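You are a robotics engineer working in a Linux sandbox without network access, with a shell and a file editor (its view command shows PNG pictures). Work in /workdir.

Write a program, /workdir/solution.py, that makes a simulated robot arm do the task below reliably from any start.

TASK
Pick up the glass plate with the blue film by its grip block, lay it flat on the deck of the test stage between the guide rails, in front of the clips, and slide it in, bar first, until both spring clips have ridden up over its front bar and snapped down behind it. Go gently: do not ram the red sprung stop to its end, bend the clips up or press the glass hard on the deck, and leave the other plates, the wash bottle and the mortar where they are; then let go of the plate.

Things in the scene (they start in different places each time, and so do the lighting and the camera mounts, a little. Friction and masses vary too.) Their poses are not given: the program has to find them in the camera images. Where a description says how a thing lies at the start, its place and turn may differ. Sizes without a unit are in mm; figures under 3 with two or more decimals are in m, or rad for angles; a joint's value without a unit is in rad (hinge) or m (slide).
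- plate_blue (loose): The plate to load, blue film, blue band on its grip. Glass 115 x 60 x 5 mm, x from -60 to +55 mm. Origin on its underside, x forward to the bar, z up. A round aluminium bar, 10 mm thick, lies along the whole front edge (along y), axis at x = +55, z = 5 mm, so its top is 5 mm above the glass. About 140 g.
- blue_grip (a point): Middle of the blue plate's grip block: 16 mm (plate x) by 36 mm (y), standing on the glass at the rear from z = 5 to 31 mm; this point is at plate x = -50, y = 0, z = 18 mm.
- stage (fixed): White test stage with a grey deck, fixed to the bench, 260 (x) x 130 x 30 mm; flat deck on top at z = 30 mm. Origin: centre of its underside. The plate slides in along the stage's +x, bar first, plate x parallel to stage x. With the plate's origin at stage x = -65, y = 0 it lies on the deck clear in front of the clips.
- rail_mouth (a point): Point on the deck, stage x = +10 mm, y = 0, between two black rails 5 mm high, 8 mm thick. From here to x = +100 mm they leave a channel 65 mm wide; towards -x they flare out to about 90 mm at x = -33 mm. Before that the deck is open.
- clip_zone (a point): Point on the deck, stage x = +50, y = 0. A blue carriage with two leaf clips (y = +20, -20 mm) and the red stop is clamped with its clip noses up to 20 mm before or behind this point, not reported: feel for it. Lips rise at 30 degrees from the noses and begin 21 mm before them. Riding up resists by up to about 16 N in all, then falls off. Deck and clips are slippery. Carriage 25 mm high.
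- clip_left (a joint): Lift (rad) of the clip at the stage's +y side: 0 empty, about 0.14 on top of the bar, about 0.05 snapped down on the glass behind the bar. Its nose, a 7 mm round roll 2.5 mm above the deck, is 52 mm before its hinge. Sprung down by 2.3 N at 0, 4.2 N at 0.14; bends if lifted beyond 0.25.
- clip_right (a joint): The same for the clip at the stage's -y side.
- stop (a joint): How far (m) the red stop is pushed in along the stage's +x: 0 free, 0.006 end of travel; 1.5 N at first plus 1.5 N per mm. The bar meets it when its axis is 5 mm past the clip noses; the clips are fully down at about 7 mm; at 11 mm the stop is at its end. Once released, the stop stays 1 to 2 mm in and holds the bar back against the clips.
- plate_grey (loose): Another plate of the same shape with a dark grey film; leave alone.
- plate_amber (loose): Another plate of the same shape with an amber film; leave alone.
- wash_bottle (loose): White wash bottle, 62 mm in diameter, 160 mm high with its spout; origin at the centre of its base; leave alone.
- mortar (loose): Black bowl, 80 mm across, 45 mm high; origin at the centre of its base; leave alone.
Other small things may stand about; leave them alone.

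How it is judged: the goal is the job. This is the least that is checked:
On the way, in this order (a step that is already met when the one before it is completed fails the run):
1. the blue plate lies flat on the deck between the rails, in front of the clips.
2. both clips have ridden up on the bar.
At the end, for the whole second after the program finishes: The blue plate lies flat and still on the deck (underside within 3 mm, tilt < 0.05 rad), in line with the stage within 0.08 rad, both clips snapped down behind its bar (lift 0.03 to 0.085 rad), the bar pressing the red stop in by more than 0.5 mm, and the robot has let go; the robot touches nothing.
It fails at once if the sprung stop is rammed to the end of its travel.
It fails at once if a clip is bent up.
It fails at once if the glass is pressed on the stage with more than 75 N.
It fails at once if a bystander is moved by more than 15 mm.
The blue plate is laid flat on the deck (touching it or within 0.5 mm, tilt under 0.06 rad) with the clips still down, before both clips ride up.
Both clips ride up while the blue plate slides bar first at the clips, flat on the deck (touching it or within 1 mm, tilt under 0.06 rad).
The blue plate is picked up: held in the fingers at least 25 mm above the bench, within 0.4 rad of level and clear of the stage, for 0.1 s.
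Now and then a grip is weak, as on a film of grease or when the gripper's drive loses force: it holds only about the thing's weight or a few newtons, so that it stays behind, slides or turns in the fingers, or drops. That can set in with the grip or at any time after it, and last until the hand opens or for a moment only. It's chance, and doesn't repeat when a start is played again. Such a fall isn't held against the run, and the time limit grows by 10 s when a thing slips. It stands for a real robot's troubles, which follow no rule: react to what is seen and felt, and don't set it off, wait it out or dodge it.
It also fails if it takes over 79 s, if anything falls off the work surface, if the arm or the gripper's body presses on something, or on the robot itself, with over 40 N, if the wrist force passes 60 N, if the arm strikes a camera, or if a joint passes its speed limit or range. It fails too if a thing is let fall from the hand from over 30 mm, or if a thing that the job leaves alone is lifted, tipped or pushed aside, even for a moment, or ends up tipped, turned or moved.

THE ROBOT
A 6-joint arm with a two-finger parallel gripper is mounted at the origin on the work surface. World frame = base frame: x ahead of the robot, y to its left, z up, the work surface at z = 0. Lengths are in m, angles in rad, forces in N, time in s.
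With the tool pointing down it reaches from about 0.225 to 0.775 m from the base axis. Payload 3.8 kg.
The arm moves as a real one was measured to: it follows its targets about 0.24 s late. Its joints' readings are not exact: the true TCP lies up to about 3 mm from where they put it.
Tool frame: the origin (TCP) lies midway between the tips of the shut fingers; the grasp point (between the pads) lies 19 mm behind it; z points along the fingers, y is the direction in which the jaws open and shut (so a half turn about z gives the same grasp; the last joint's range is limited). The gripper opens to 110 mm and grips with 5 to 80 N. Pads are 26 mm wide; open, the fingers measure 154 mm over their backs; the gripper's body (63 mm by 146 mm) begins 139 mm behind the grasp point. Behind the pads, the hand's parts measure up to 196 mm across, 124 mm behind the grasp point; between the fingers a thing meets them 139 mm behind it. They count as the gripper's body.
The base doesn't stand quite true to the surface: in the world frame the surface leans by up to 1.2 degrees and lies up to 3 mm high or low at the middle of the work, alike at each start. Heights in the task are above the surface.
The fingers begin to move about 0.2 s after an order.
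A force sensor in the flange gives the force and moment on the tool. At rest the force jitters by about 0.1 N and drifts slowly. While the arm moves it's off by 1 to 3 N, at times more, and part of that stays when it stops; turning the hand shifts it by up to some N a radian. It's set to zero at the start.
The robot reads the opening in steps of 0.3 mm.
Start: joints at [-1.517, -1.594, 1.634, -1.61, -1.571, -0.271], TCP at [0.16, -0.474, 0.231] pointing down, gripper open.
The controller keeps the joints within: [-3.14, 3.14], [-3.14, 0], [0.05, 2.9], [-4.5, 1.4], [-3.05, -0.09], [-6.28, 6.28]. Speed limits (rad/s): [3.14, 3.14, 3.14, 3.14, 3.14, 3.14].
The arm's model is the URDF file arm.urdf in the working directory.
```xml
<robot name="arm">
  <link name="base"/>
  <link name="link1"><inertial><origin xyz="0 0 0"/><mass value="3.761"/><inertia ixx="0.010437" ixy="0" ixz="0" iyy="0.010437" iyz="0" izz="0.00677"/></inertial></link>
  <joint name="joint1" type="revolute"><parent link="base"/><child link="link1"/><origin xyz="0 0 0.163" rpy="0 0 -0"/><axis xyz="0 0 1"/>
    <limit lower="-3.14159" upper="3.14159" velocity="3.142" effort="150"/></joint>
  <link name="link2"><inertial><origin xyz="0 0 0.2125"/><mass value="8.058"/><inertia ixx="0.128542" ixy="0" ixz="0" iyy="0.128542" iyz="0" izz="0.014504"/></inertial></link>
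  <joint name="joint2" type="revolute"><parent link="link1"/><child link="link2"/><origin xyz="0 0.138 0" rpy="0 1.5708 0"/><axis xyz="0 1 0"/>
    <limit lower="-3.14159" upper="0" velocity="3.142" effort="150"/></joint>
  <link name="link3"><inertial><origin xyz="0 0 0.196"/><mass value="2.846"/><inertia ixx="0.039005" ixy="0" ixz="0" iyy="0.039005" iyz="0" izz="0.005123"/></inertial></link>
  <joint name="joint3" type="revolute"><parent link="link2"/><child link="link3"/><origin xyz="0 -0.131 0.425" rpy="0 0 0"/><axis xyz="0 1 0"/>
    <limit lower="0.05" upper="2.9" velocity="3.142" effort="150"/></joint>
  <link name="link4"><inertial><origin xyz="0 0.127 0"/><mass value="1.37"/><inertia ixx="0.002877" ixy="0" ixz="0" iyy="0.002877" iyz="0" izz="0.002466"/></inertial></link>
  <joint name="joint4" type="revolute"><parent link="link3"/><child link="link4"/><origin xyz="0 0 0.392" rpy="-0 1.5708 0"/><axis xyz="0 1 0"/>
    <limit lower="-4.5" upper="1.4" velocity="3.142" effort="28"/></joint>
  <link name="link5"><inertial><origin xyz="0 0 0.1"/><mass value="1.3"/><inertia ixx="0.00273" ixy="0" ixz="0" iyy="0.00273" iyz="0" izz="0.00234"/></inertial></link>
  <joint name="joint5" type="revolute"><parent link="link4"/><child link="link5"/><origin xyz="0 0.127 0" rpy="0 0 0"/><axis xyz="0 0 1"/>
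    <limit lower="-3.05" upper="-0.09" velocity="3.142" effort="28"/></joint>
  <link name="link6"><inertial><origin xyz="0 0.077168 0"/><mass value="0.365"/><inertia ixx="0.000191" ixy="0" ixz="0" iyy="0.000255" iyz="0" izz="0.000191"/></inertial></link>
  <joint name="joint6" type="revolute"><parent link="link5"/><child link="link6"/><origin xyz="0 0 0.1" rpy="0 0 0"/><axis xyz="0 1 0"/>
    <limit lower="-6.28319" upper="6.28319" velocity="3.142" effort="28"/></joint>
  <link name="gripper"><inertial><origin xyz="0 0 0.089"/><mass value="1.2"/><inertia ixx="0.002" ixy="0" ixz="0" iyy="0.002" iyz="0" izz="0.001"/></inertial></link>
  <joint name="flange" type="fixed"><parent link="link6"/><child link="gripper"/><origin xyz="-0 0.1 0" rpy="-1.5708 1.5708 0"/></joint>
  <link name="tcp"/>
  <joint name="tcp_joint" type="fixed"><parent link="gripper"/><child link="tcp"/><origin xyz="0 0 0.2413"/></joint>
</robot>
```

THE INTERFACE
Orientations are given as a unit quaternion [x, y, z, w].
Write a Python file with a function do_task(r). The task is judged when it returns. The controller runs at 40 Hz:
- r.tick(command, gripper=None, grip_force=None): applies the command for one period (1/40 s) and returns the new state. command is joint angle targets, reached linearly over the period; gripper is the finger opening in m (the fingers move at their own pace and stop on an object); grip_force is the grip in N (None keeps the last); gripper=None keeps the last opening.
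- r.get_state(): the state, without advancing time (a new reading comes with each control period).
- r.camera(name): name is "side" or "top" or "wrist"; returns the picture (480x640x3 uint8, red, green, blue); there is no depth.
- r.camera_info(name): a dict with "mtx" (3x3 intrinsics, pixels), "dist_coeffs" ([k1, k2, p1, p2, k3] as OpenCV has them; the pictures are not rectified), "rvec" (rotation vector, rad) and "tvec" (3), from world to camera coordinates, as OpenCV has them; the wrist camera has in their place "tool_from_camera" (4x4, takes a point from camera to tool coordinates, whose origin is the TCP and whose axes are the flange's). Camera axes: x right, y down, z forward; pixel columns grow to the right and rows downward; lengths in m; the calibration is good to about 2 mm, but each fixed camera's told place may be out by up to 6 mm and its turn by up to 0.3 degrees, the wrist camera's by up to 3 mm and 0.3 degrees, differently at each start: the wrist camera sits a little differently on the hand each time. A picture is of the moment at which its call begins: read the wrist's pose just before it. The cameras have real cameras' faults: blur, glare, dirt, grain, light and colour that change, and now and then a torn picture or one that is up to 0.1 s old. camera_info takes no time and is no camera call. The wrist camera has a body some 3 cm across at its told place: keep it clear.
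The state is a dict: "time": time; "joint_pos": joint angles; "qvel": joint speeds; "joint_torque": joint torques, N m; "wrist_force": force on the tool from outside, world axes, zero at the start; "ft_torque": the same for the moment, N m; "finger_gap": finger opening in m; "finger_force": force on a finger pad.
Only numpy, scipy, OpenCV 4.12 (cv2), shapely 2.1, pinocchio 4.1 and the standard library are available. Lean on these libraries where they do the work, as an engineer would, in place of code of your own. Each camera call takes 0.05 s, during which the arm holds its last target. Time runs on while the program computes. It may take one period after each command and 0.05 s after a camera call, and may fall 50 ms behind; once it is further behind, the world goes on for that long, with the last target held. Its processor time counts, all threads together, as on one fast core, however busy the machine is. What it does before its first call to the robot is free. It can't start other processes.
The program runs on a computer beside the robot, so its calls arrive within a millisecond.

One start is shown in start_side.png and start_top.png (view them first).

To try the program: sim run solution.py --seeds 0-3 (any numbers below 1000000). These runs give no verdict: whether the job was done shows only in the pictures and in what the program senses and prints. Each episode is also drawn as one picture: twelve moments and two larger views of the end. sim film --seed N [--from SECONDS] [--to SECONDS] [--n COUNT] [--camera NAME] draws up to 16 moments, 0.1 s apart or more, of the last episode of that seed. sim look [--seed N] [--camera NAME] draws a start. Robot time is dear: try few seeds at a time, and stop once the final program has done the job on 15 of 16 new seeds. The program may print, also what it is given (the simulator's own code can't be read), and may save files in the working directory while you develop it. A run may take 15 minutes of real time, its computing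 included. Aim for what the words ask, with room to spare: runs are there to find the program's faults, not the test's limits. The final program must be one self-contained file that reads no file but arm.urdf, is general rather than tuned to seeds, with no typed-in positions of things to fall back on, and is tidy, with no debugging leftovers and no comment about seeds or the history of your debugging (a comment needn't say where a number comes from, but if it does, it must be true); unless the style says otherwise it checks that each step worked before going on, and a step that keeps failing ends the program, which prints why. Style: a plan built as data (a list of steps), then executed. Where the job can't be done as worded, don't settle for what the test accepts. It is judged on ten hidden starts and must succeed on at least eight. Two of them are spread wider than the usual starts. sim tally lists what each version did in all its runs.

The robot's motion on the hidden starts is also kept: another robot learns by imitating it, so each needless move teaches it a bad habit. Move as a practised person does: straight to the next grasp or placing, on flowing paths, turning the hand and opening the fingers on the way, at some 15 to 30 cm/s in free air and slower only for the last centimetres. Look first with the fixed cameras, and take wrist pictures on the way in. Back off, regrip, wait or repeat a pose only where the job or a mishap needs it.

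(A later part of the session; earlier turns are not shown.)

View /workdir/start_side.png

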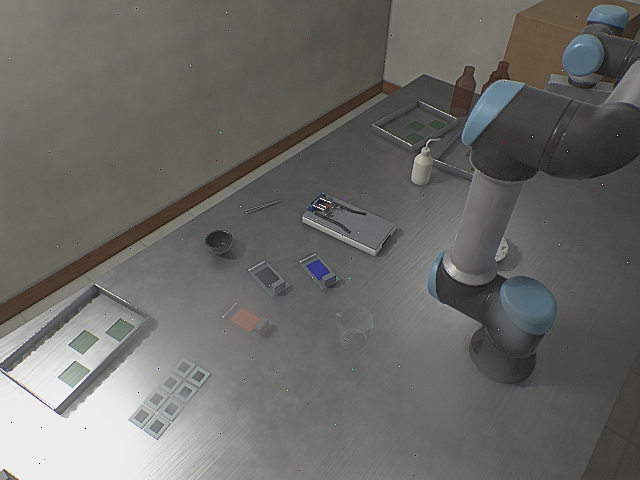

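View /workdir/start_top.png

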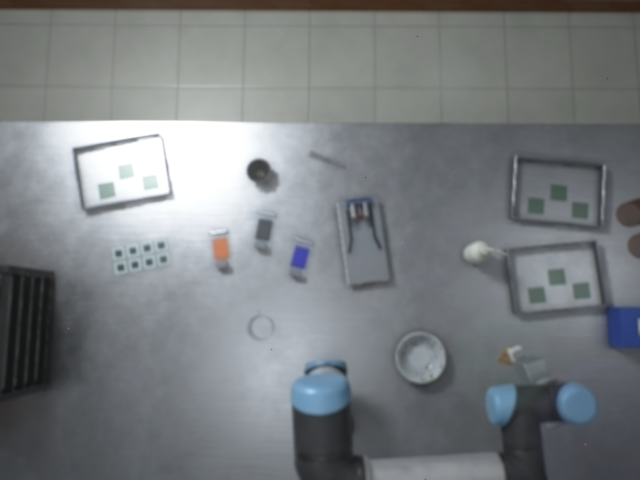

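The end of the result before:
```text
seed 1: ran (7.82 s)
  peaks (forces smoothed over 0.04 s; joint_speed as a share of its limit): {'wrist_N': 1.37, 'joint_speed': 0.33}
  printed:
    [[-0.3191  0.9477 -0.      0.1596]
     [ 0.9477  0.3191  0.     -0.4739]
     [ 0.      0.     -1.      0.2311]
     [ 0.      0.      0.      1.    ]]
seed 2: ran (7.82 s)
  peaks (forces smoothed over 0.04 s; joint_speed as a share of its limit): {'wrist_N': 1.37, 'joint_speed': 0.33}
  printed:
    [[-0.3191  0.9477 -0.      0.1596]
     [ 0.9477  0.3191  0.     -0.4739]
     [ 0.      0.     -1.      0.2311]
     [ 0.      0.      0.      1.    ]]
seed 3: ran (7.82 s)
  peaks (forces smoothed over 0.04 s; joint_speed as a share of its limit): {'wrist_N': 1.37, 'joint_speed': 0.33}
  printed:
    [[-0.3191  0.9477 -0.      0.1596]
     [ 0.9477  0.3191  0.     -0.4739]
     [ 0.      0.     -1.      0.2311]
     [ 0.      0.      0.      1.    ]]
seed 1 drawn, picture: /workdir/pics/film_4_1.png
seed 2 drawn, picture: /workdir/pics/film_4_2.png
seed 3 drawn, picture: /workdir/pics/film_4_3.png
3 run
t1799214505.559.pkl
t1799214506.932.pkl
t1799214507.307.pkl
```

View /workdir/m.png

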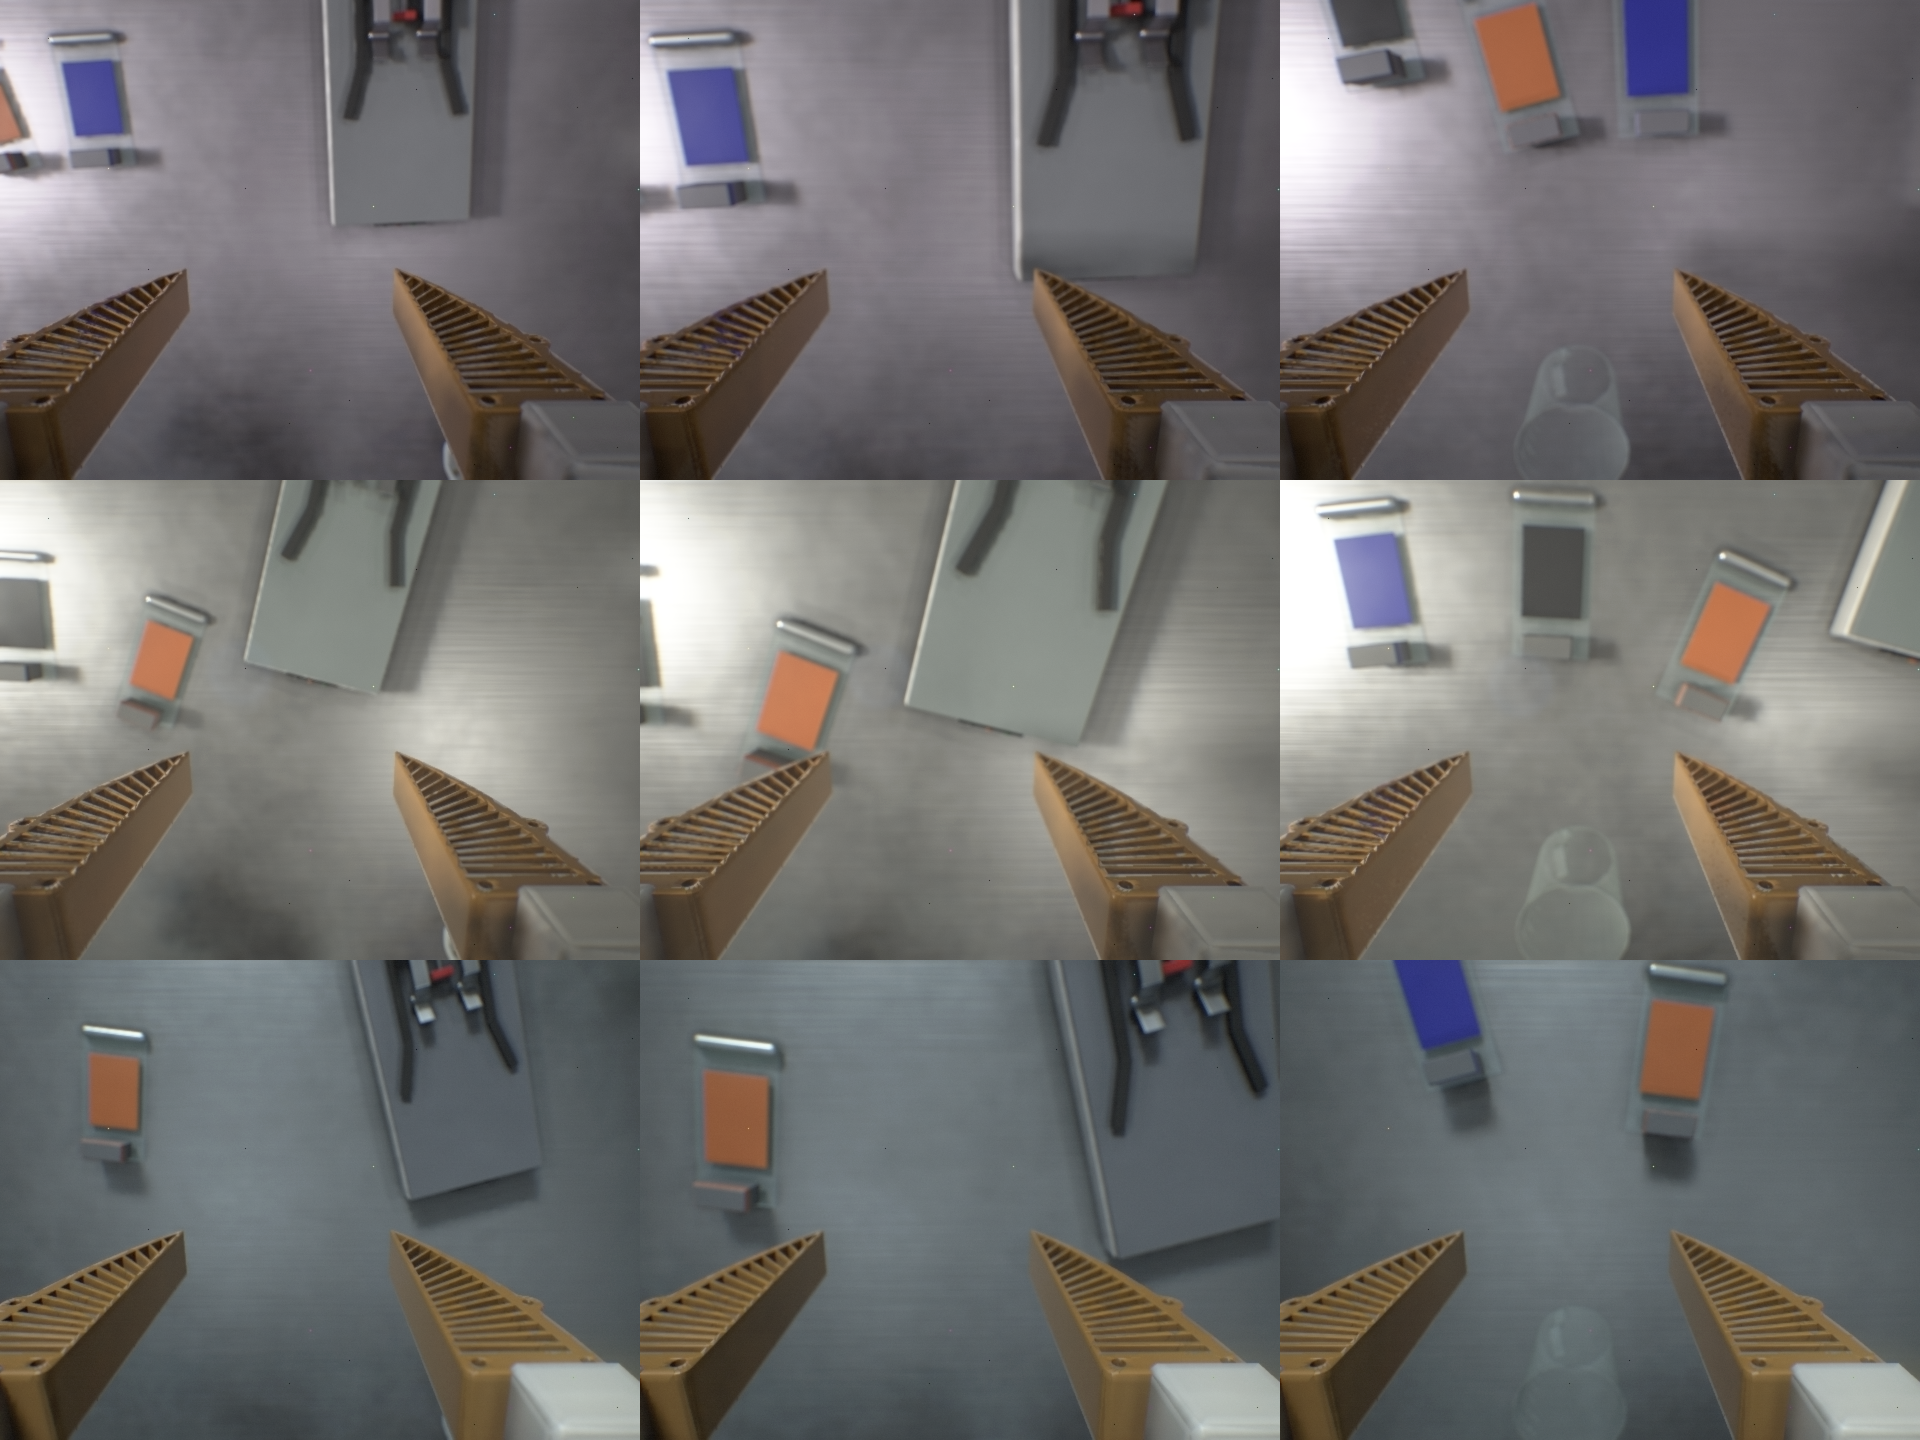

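```bash
cd /workdir; cat > an1.py <<'E'
import pickle,glob,cv2,numpy as np
from scipy.optimize import least_squares
from scipy.signal import lsim
np.set_printoptions(precision=4,suppress=True,linewidth=160)
def rect(img,info,T,z,x0,x1,y0,y1,res):
    X,Y=np.meshgrid(np.arange(x1,x0,-res),np.arange(y1,y0,-res),indexing='ij')
    P=np.stack([X,Y,np.full_like(X,z)],-1).reshape(-1,3)
    if 'rvec' in info: rv,tv=info['rvec'],info['tvec']
    else:
        C=np.linalg.inv(T@info['tool_from_camera']); rv=cv2.Rodrigues(C[:3,:3])[0]; tv=C[:3,3]
    uv=cv2.projectPoints(P,rv,tv,info['mtx'],info['dist_coeffs'])[0].reshape(*X.shape,2).astype(np.float32)
    return cv2.remap(img,uv,None,cv2.INTER_CUBIC)[...,::-1]
if __name__=='__main__':
  rows=[]
  for f in sorted(glob.glob('data/t*.pkl')):
    D=pickle.load(open(f,'rb')); P=D['pics']
    rows.append(np.hstack([rect(P[i][3],D['info'][P[i][0]],P[i][2],.034,.38,.75,-.17,.1,.0007) for i in (0,1,5,6)]))
    print(D['info']['wrist']['tool_from_camera'][:3].ravel())
  cv2.imwrite('m.png',np.vstack(rows))
  L=D['log']
  for s,q,Tc,T in L[::4]: print(round(s['time'],3),Tc[:3,3],T[:3,3],s['wrist_force'],s['ft_torque'])
E
python an1.py
```

View /workdir/m.png

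```text
[-0.001   0.9687  0.2481 -0.0825 -1.     -0.001  -0.0002 -0.0147  0.0001 -0.2481  0.9687 -0.222 ]
[-0.001   0.9687  0.2481 -0.0825 -1.     -0.001  -0.0002 -0.0147  0.0001 -0.2481  0.9687 -0.222 ]
[-0.001   0.9687  0.2481 -0.0825 -1.     -0.001  -0.0002 -0.0147  0.0001 -0.2481  0.9687 -0.222 ]
0.275 [ 0.1596 -0.4738  0.2311] [ 0.1596 -0.4739  0.2311] [-0.1813 -0.1275 -0.3977] [ 0.007  -0.007  -0.0007]
0.375 [ 0.1601 -0.4731  0.231 ] [ 0.1596 -0.4738  0.2311] [-0.2125 -0.0323 -0.1742] [-0.0081 -0.0053 -0.0054]
0.475 [ 0.1622 -0.47    0.2308] [ 0.1597 -0.4736  0.2311] [-0.0498  0.1173  0.0638] [-0.0166  0.0151 -0.0114]
0.575 [ 0.167  -0.463   0.2303] [ 0.1606 -0.4723  0.231 ] [ 0.4428 -0.3501  0.4437] [-0.0663  0.0399 -0.0108]
0.675 [ 0.1749 -0.4515  0.2295] [ 0.163  -0.4688  0.2306] [-0.456  -0.1788 -0.4603] [-0.0759  0.0627 -0.0126]
0.775 [ 0.1863 -0.4349  0.2282] [ 0.1677 -0.4622  0.2302] [-0.2153  0.1552 -0.9752] [-0.113   0.0695 -0.0056]
0.875 [ 0.201  -0.4134  0.2267] [ 0.1752 -0.4514  0.2295] [-0.5855  0.0069 -0.1852] [-0.1175  0.0817 -0.0092]
0.975 [ 0.2189 -0.3873  0.2247] [ 0.1861 -0.436   0.2284] [ 0.7385 -0.2481  0.0891] [-0.1151  0.0796 -0.0202]
1.075 [ 0.2395 -0.3572  0.2225] [ 0.2003 -0.4161  0.2271] [-0.3037  1.0891  0.3766] [-0.1092  0.0961 -0.0081]
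1.175 [ 0.2622 -0.3241  0.2201] [ 0.2177 -0.3917  0.2254] [-0.506   1.0018 -0.9592] [-0.0873  0.0602 -0.0232]
1.275 [ 0.2863 -0.2889  0.2175] [ 0.2378 -0.3635  0.2234] [1.5343 1.8122 0.5643] [-0.0816  0.0414 -0.0439]
1.375 [ 0.311  -0.2529  0.2149] [ 0.2601 -0.3323  0.2211] [1.9989 2.0887 0.4144] [-0.0479  0.0325 -0.0397]
1.475 [ 0.3355 -0.2172  0.2123] [ 0.2837 -0.2989  0.2185] [2.6876 3.2666 0.761 ] [ 0.0098 -0.0051 -0.0613]
1.575 [ 0.3589 -0.1829  0.2098] [ 0.3079 -0.2643  0.2159] [ 1.9033  3.9436 -1.0451] [ 0.0188 -0.0241 -0.0623]
1.675 [ 0.3807 -0.1512  0.2074] [ 0.3318 -0.2297  0.2132] [1.5023 4.4283 0.1511] [ 0.0422 -0.0279 -0.0728]
1.775 [ 0.4    -0.123   0.2054] [ 0.3547 -0.1962  0.2107] [ 1.7123  5.1137 -0.101 ] [ 0.0758 -0.0365 -0.068 ]
1.875 [ 0.4163 -0.0991  0.2036] [ 0.3759 -0.1647  0.2084] [3.1243 5.9489 1.0997] [ 0.1134 -0.0621 -0.0831]
1.975 [ 0.4294 -0.08    0.2022] [ 0.3948 -0.1361  0.2064] [2.7373 5.947  0.1181] [ 0.1331 -0.0668 -0.0891]
2.075 [ 0.439  -0.066   0.2012] [ 0.411  -0.1113  0.2046] [ 3.4688  6.5691 -0.2773] [ 0.1484 -0.086  -0.1145]
2.175 [ 0.4453 -0.0568  0.2005] [ 0.4242 -0.0908  0.2031] [ 3.6873  7.6623 -0.4049] [ 0.1583 -0.0902 -0.1054]
2.275 [ 0.4487 -0.0519  0.2001] [ 0.4343 -0.075   0.2019] [3.1461 7.0506 0.6927] [ 0.168  -0.0826 -0.1141]
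2.375 [ 0.4499 -0.0502  0.2   ] [ 0.4413 -0.0639  0.2011] [2.6839 7.8904 0.349 ] [ 0.1547 -0.0634 -0.1289]
2.475 [ 0.45 -0.05  0.2 ] [ 0.4457 -0.0569  0.2005] [ 2.5302  6.9637 -0.5667] [ 0.1239 -0.0532 -0.1189]
2.575 [ 0.45 -0.05  0.2 ] [ 0.448  -0.0532  0.2003] [ 2.3397  7.4234 -0.1926] [ 0.0997 -0.0335 -0.1267]
2.675 [ 0.45 -0.05  0.2 ] [ 0.4491 -0.0514  0.2001] [ 2.3429  6.6994 -0.2746] [ 0.0603 -0.0111 -0.1099]
2.775 [ 0.45 -0.05  0.2 ] [ 0.4496 -0.0506  0.2   ] [ 1.5646  6.86   -0.2843] [ 0.0488 -0.0097 -0.1176]
2.875 [ 0.45 -0.05  0.2 ] [ 0.4498 -0.0503  0.2   ] [ 1.8733  7.14   -0.308 ] [ 0.0369 -0.0037 -0.1166]
2.975 [ 0.45 -0.05  0.2 ] [ 0.4499 -0.0501  0.2   ] [ 1.1985  6.8827 -0.3853] [ 0.0422 -0.0065 -0.1093]
3.125 [ 0.4502 -0.0497  0.1991] [ 0.45 -0.05  0.2 ] [1.3891 6.9654 0.0708] [ 0.0303 -0.0034 -0.1236]
3.225 [ 0.4512 -0.0483  0.1942] [ 0.4501 -0.0499  0.1997] [2.0316 6.8249 0.2453] [ 0.01    0.0093 -0.1237]
3.325 [ 0.4533 -0.0451  0.1837] [ 0.4505 -0.0494  0.1979] [1.5069 6.9275 0.8708] [ 0.0255  0.0296 -0.1225]
3.425 [ 0.4563 -0.0405  0.1683] [ 0.4517 -0.0479  0.1926] [2.3209 7.5544 0.8322] [ 0.0075  0.0251 -0.1306]
3.525 [ 0.46  -0.035  0.15 ] [ 0.4538 -0.0451  0.1831] [2.2387 6.8871 0.7506] [ 0.0038  0.0205 -0.1281]
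3.625 [ 0.4637 -0.0295  0.1317] [ 0.4566 -0.0411  0.1696] [ 2.4705  6.395  -0.417 ] [ 0.0101  0.0099 -0.1083]
3.725 [ 0.4667 -0.0249  0.1163] [ 0.4599 -0.0364  0.1535] [ 2.8882  7.5423 -0.3938] [ 0.0298  0.0012 -0.1366]
3.825 [ 0.4688 -0.0217  0.1058] [ 0.4632 -0.0315  0.1371] [ 2.6703  6.6276 -1.1059] [ 0.0457 -0.0319 -0.1025]
3.925 [ 0.4698 -0.0203  0.1009] [ 0.4659 -0.0271  0.1228] [ 2.5853  6.9845 -0.3957] [ 0.0558 -0.0162 -0.1311]
4.025 [ 0.47 -0.02  0.1 ] [ 0.4678 -0.0238  0.1122] [ 0.8265  6.8125 -0.9199] [ 0.0806 -0.019  -0.126 ]
4.125 [ 0.47 -0.02  0.1 ] [ 0.4689 -0.0218  0.1058] [ 2.1552  6.2212 -0.3781] [ 0.0665 -0.0099 -0.1135]
4.225 [ 0.47 -0.02  0.1 ] [ 0.4695 -0.0208  0.1027] [ 2.3151  6.6908 -0.6599] [ 0.0469 -0.0133 -0.1285]
4.325 [ 0.47 -0.02  0.1 ] [ 0.4698 -0.0204  0.1012] [1.5963 7.1595 0.0376] [ 0.0374 -0.0031 -0.1297]
4.425 [ 0.47 -0.02  0.1 ] [ 0.4699 -0.0202  0.1005] [ 1.5286  6.4476 -0.128 ] [ 0.0414 -0.0021 -0.1011]
4.525 [ 0.47 -0.02  0.1 ] [ 0.4699 -0.0201  0.1002] [ 2.0313  6.7507 -0.419 ] [ 0.0132 -0.0006 -0.1114]
4.675 [ 0.4698 -0.0193  0.1001] [ 0.47   -0.02    0.1001] [ 1.498   6.3902 -0.2946] [ 0.0266  0.0073 -0.1173]
4.775 [ 0.4688 -0.0149  0.1005] [ 0.4699 -0.0198  0.1   ] [1.8209 6.8429 0.496 ] [ 0.0039 -0.0026 -0.114 ]
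4.925 [0.4648 0.0028 0.1021] [ 0.4692 -0.0167  0.1003] [ 2.0915  5.512  -0.5055] [-0.1141 -0.0388 -0.1081]
5.025 [0.4604 0.0224 0.1039] [ 0.4677 -0.0094  0.1009] [ 2.6807  5.881  -0.3096] [-0.0952 -0.0455 -0.1207]
5.175 [0.4516 0.0609 0.1074] [0.4635 0.0099 0.1027] [ 2.2449  4.4708 -0.4234] [-0.2284 -0.0578 -0.1022]
5.275 [0.445 0.09  0.11 ] [0.4592 0.0307 0.1046] [ 3.3721  5.3593 -0.4196] [-0.0773 -0.0322 -0.1091]
5.425 [0.4353 0.1329 0.1139] [0.4514 0.0674 0.1079] [ 2.053   5.2546 -1.1246] [-0.1483 -0.0166 -0.1177]
5.525 [0.4296 0.1576 0.1161] [0.4454 0.0954 0.1105] [2.8707 6.5681 0.6285] [ 0.0544 -0.0043 -0.1051]
5.675 [0.4235 0.1847 0.1186] [0.4365 0.1343 0.114 ] [2.6798 7.609  0.0462] [ 0.0511  0.0015 -0.1141]
5.775 [0.4212 0.1949 0.1195] [0.4311 0.157  0.1161] [ 1.9096  8.099  -0.3466] [ 0.1603  0.0119 -0.1259]
5.925 [0.42   0.1999 0.12  ] [0.425  0.1812 0.1183] [ 1.395   8.1349 -0.7071] [ 0.1573  0.0365 -0.1165]
6.025 [0.42 0.2  0.12] [0.4226 0.1906 0.1192] [ 2.7394  6.8625 -0.2091] [ 0.1501  0.0295 -0.106 ]
6.175 [0.42 0.2  0.12] [0.4208 0.1971 0.1197] [ 1.5216  6.7854 -0.0579] [ 0.0865  0.0232 -0.0993]
6.275 [0.42 0.2  0.12] [0.4204 0.1987 0.1199] [ 1.6412  6.8642 -0.0195] [ 0.0542  0.0193 -0.1085]
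6.425 [0.42 0.2  0.12] [0.4201 0.1996 0.12  ] [1.897  7.1621 0.034 ] [ 0.0359  0.0126 -0.1192]
```

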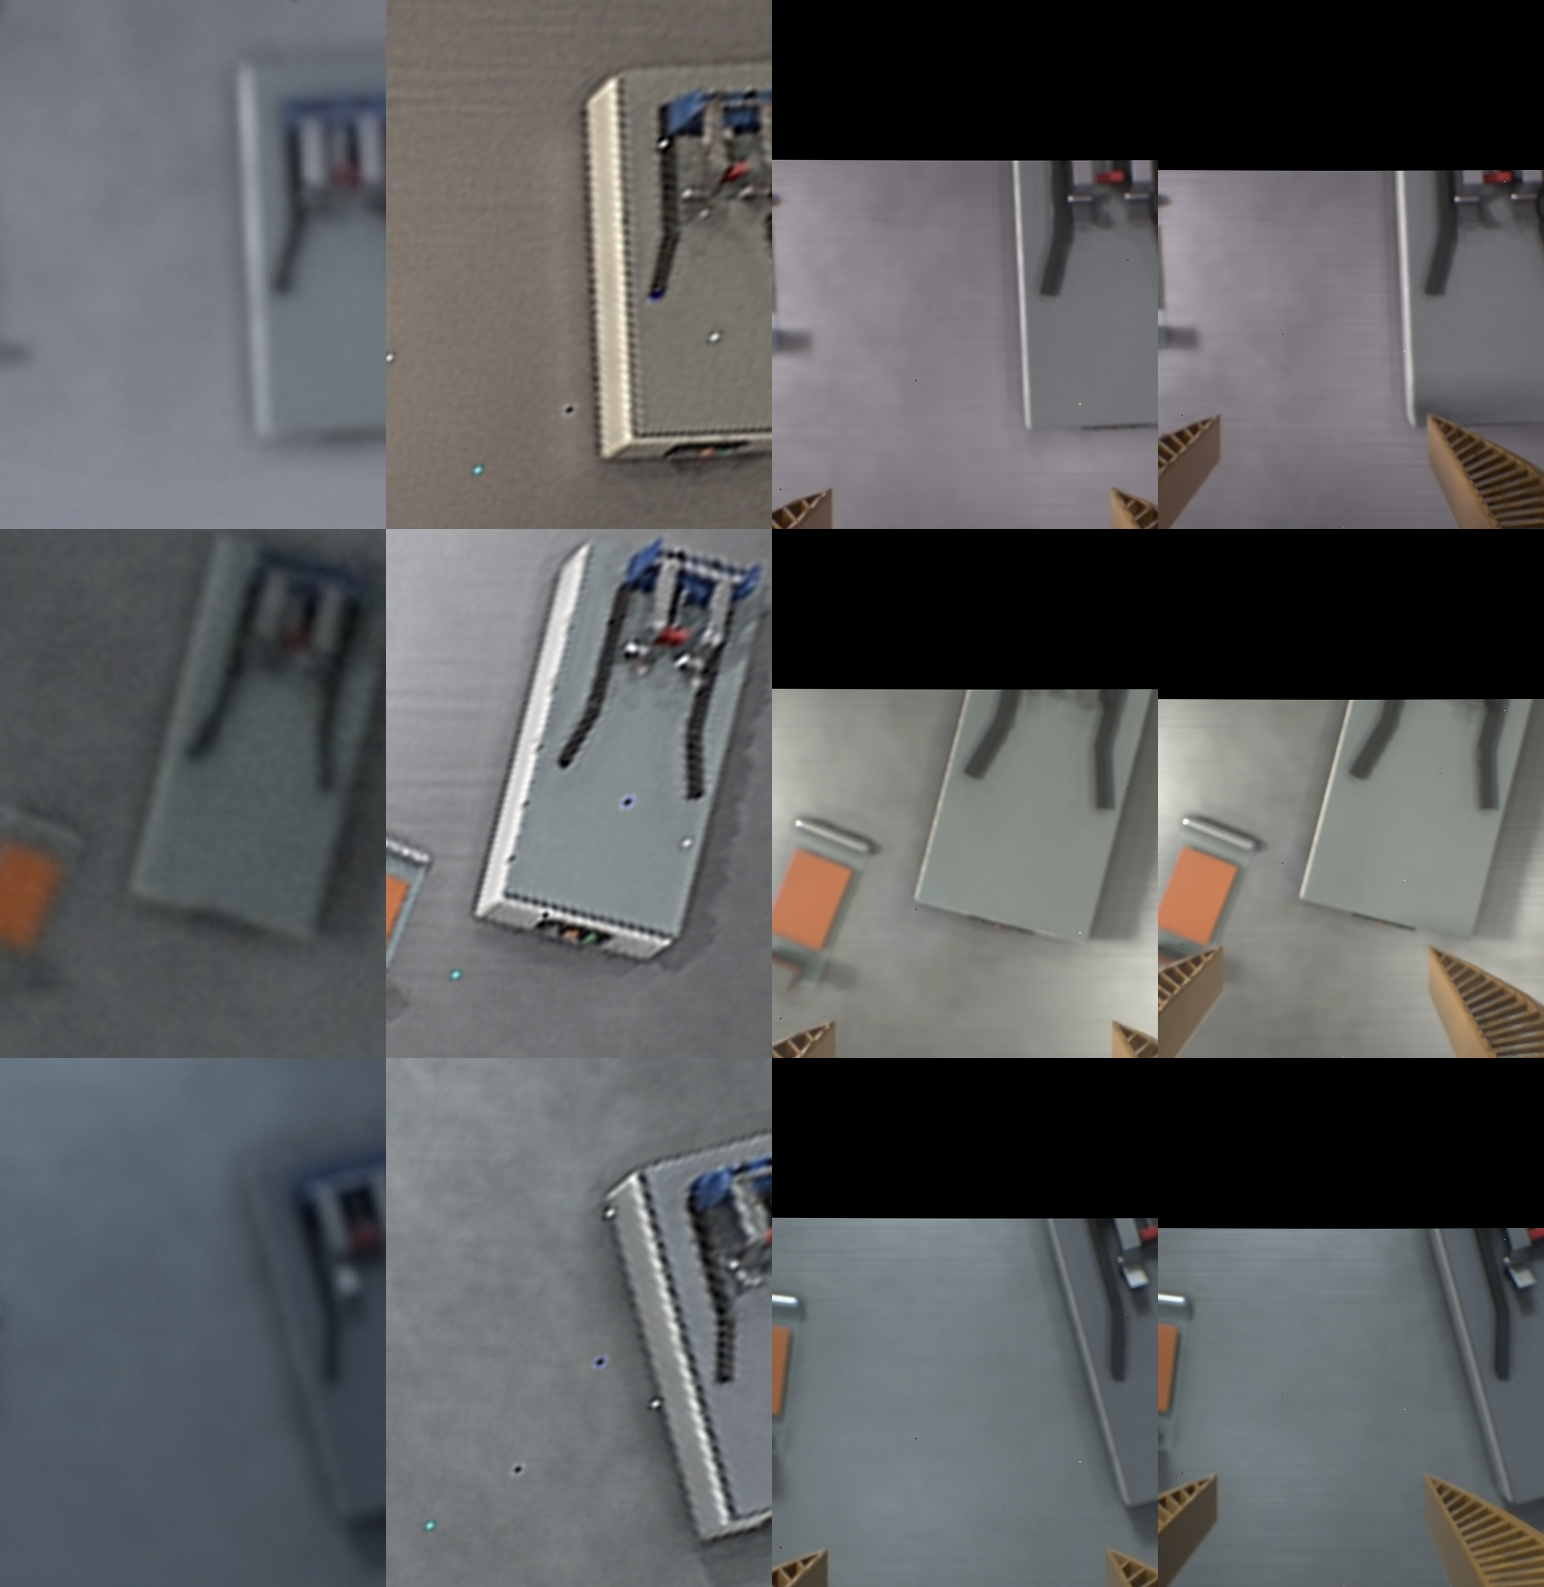

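```bash
cd /workdir; cat > an2.py <<'E'
from an1 import *
Ds=[pickle.load(open(f,'rb')) for f in sorted(glob.glob('data/t*.pkl'))]
out=[]
for D in Ds:
  for c,t,T,img in D['pics']:
    if c!='wrist' or t<1: continue
    R=rect(img,D['info'][c],T,.0055,.3,.7,-.1,.45,.0005).astype(int)
    for nm,m in (('b',(R[...,0]-np.maximum(R[...,1],R[...,2]))),('o',R[...,2]-R[...,1]-0*R[...,0])):
      n,l,st,ce=cv2.connectedComponentsWithStats((m>35).astype(np.uint8))
      for i in range(1,n):
        if 8000<st[i,4]<16000:
          p=np.argwhere(l==i); ev,V=np.linalg.eigh(np.cov(p.T)); sz=np.sqrt(12*ev)*.5
          if abs(sz[0]*sz[1]/(st[i,4]*.25)-1)<.02 and sz[1]>60: print(nm,round(t,2),T[:3,3],.7-ce[i,1]*.0005,.45-ce[i,0]*.0005,sz,np.arctan(V[1,1]/V[0,1]))
  print()
D=Ds[1]; c,t,T,img=D['pics'][-1]
a=rect(img,D['info'][c],T,.0055,.42,.6,.16,.36,.00025)
D=Ds[0]; c,t,T,img=D['pics'][6]
b=rect(img,D['info'][c],T,.035,.48,.66,-.24,-.04,.00025)
cv2.imwrite('m.png',np.hstack([a,b]))
# lag
L=D['log']; t=np.array([l[0]['time'] for l in L]); u=np.array([l[1][0] for l in L]); y=np.array([l[0]['joint_pos'][0] for l in L])
k=t<4.5; t,u,y=t[k],u[k],y[k]; tt=np.arange(t[0],t[-1],.002)
def f(p):
    uu=np.interp(tt-p[0],t,u)-u[0]; return np.interp(t,tt,lsim(([1],[p[1]*p[2],p[1]+p[2],1]),uu,tt-tt[0])[1])+u[0]-y
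s=least_squares(f,[.05,.13,.04]); print(s.x,np.abs(s.fun).max())
E
python an2.py
```

View /workdir/m.png

```text
b 2.98 [ 0.4499 -0.0501  0.2   ] 0.5636935392805291 0.1423342071301823 [47.1767 65.4972] 0.05769478580429741
b 4.53 [ 0.47   -0.0201  0.1002] 0.5634723283218204 0.14168764729784644 [47.0678 65.2472] 0.06112973109643536
b 4.78 [ 0.4699 -0.0198  0.1   ] 0.5634474603819585 0.14183189760260057 [47.0673 65.2195] 0.054398490356926
b 5.03 [ 0.4677 -0.0094  0.1009] 0.5633634624776167 0.14172822725052908 [46.9004 65.3048] 0.060959274603999844
b 5.28 [0.4592 0.0307 0.1046] 0.5631341373671299 0.14160044971381847 [46.5143 65.4959] 0.06595802532662207
b 5.53 [0.4454 0.0954 0.1105] 0.5628000816993464 0.1419392156862745 [46.3977 65.6732] 0.05790412608323964
o 5.53 [0.4454 0.0954 0.1105] 0.5554279540150402 0.24281523900077795 [44.5295 64.6727] 0.26408506914457447
b 5.78 [0.4311 0.157  0.1161] 0.5624932399213373 0.14237991642084563 [46.2395 65.7095] 0.06453142398759332
o 5.78 [0.4311 0.157  0.1161] 0.5553496491673007 0.24300067630399866 [45.2485 65.1045] 0.2574343404786224
b 6.03 [0.4226 0.1906 0.1192] 0.5623928013805571 0.1425882159585833 [46.0157 65.8507] 0.050538826255506986
o 6.03 [0.4226 0.1906 0.1192] 0.5552406876790831 0.24309303893477163 [45.4148 65.1253] 0.2568905983189578
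b 6.28 [0.4204 0.1987 0.1199] 0.561987560527634 0.14274795458340295 [45.9781 64.9851] 0.077726684970372
o 6.28 [0.4204 0.1987 0.1199] 0.5553124262847514 0.24313424599831507 [45.3806 65.1842] 0.25750261836091837
b 6.47 [0.4201 0.1998 0.12  ] 0.5618713484556792 0.14277651293211685 [45.9823 64.833 ] 0.0818568358202633
o 6.47 [0.4201 0.1998 0.12  ] 0.5553090526315789 0.24313077894736843 [45.4196 65.216 ] 0.25489018069217295

o 2.98 [ 0.4499 -0.0501  0.2   ] 0.4879857423375736 0.08560360283445745 [45.0076 64.7707] -0.38264742401747937
o 4.53 [ 0.4699 -0.0201  0.1002] 0.4877384641435949 0.08558297349928035 [45.284  64.9692] -0.38251211359903237
o 4.78 [ 0.4699 -0.0198  0.1   ] 0.4877472067039106 0.08559522600304725 [45.2583 65.0234] -0.3834561114296477
o 5.03 [ 0.4677 -0.0094  0.1009] 0.4876030740646904 0.08575344143231145 [45.3342 65.0052] -0.37879065093957726
o 5.28 [0.4592 0.0307 0.1046] 0.4874547145877378 0.08622989429175476 [45.2847 64.9925] -0.38344313224520193
o 5.53 [0.4454 0.0954 0.1105] 0.48710937631159235 0.08675959036346848 [45.5871 64.9843] -0.37974881918768744
b 5.78 [0.4311 0.157  0.1161] 0.5252655293899499 0.35132528277396624 [42.9169 62.5382] 0.10213576749411091
o 5.78 [0.4311 0.157  0.1161] 0.4867687494750986 0.08749718652893257 [45.6449 64.9794] -0.38150976158836386
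b 6.03 [0.4226 0.1906 0.1192] 0.525495858467633 0.351637705951202 [43.7614 63.373 ] 0.11493118060572184
o 6.03 [0.4226 0.1906 0.1192] 0.4865679402834008 0.08781831983805666 [45.5136 64.8735] -0.3814722275216609
b 6.28 [0.4204 0.1987 0.1199] 0.5254683432214646 0.35176374745417516 [44.1839 63.7276] 0.11429447066199795
o 6.28 [0.4204 0.1987 0.1199] 0.4865924426450742 0.0879083586369771 [45.4914 64.9215] -0.380827632233049
b 6.47 [0.4201 0.1998 0.12  ] 0.5255028786536757 0.3517791408325952 [44.1724 63.7062] 0.11255131592686711
o 6.47 [0.4201 0.1998 0.12  ] 0.48657178426738684 0.0879101958136394 [45.4804 64.8948] -0.38086370737313313

o 2.98 [ 0.4499 -0.0501  0.2   ] 0.5336163067349926 0.1262944729136164 [43.3942 62.7623] -0.1208397893124885
o 4.53 [ 0.4699 -0.0201  0.1002] 0.5335008074645613 0.12569491297326396 [43.9048 63.2732] -0.12216243267655356
o 4.78 [ 0.4699 -0.0198  0.1   ] 0.5334737456242706 0.12589888699398621 [43.9065 63.2824] -0.12410650846799479
o 5.03 [ 0.4677 -0.0094  0.1009] 0.5334065706570656 0.12576057605760577 [43.8869 63.118 ] -0.11623834119147201
o 5.28 [0.4592 0.0307 0.1046] 0.533353296150681 0.12596831855170526 [43.3734 62.816 ] -0.12152849319433952
o 5.53 [0.4454 0.0954 0.1105] 0.5333929377468497 0.1262675380853865 [42.5217 62.253 ] -0.12100219320980049
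b 5.78 [0.4311 0.157  0.1161] 0.5705464933993398 0.30028927392739274 [46.016  65.3286] 0.28541618907102895
o 5.78 [0.4311 0.157  0.1161] 0.533363025755049 0.12672836761163608 [42.8882 62.7156] -0.12040560482992374
b 6.03 [0.4226 0.1906 0.1192] 0.5676969793178519 0.3002359851233672 [45.5094 60.5775] 0.4156708850970902
o 6.03 [0.4226 0.1906 0.1192] 0.5332763411279229 0.1269766162310867 [43.1746 62.9676] -0.1176576361868702
o 6.28 [0.4204 0.1987 0.1199] 0.5333260809820447 0.12702940637596194 [43.2389 62.9477] -0.12070979030592639
o 6.47 [0.4201 0.1998 0.12  ] 0.5333435866874484 0.12705262675346107 [43.198  62.9533] -0.12118290542825183

Traceback (most recent call last):
  File "/workdir/an2.py", line 19, in <module>
    cv2.imwrite('m.png',np.hstack([a,b]))
                        ~~~~~~~~~^^^^^^^
ValueError: all the input array dimensions except for the concatenation axis must match exactly, but along dimension 0, the array at index 0 has size 720 and the array at index 1 has size 721
```

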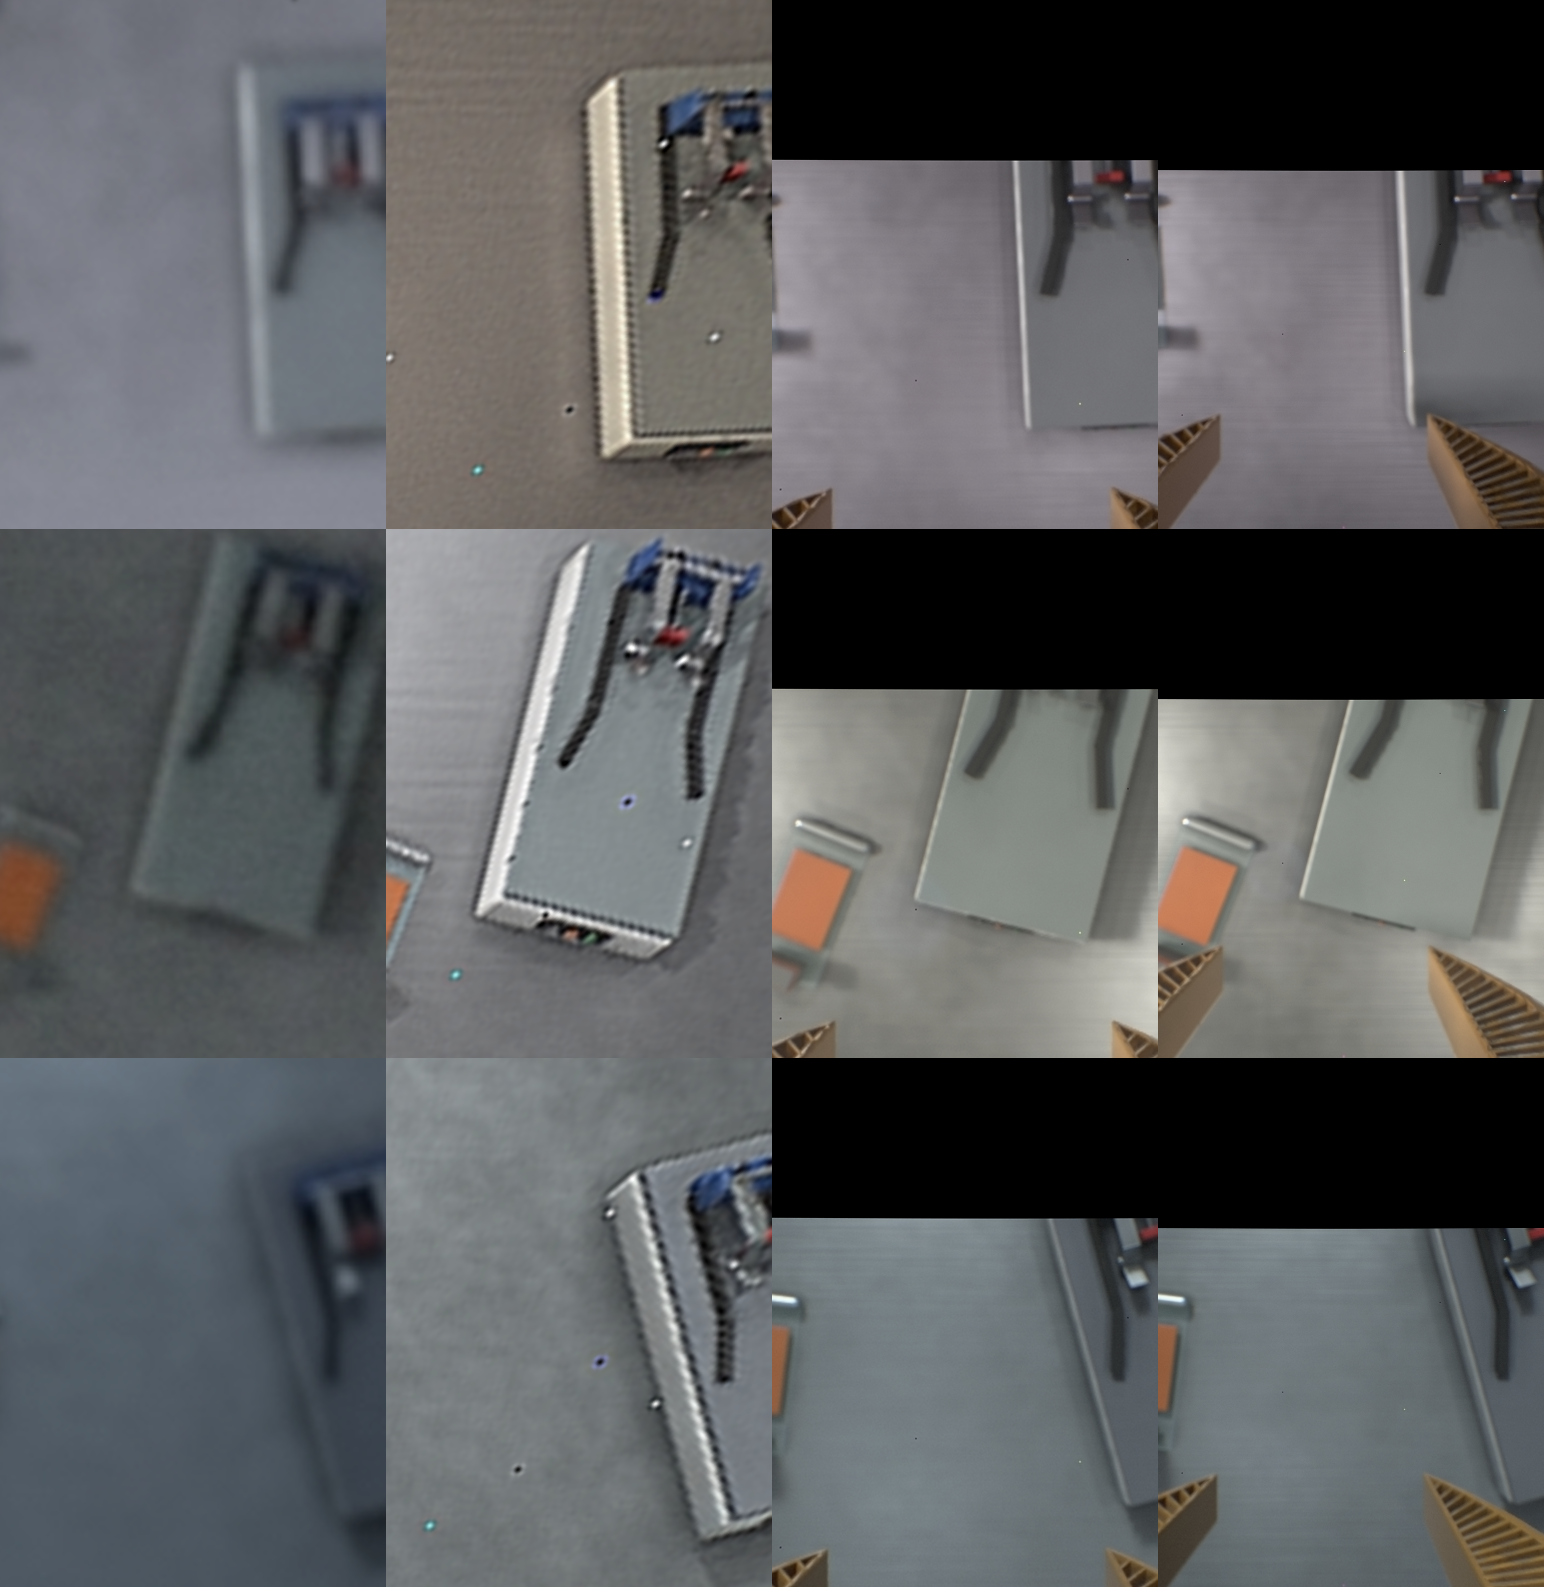

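```bash
cd /workdir; sed -i 's/np.hstack(\[a,b\])/np.hstack([a[:720],b[:720]])/' an2.py; python an2.py | tail -1
```

View /workdir/m.png

```text
[0.0435 0.1208 0.065 ] 8.856997560169333e-05
```

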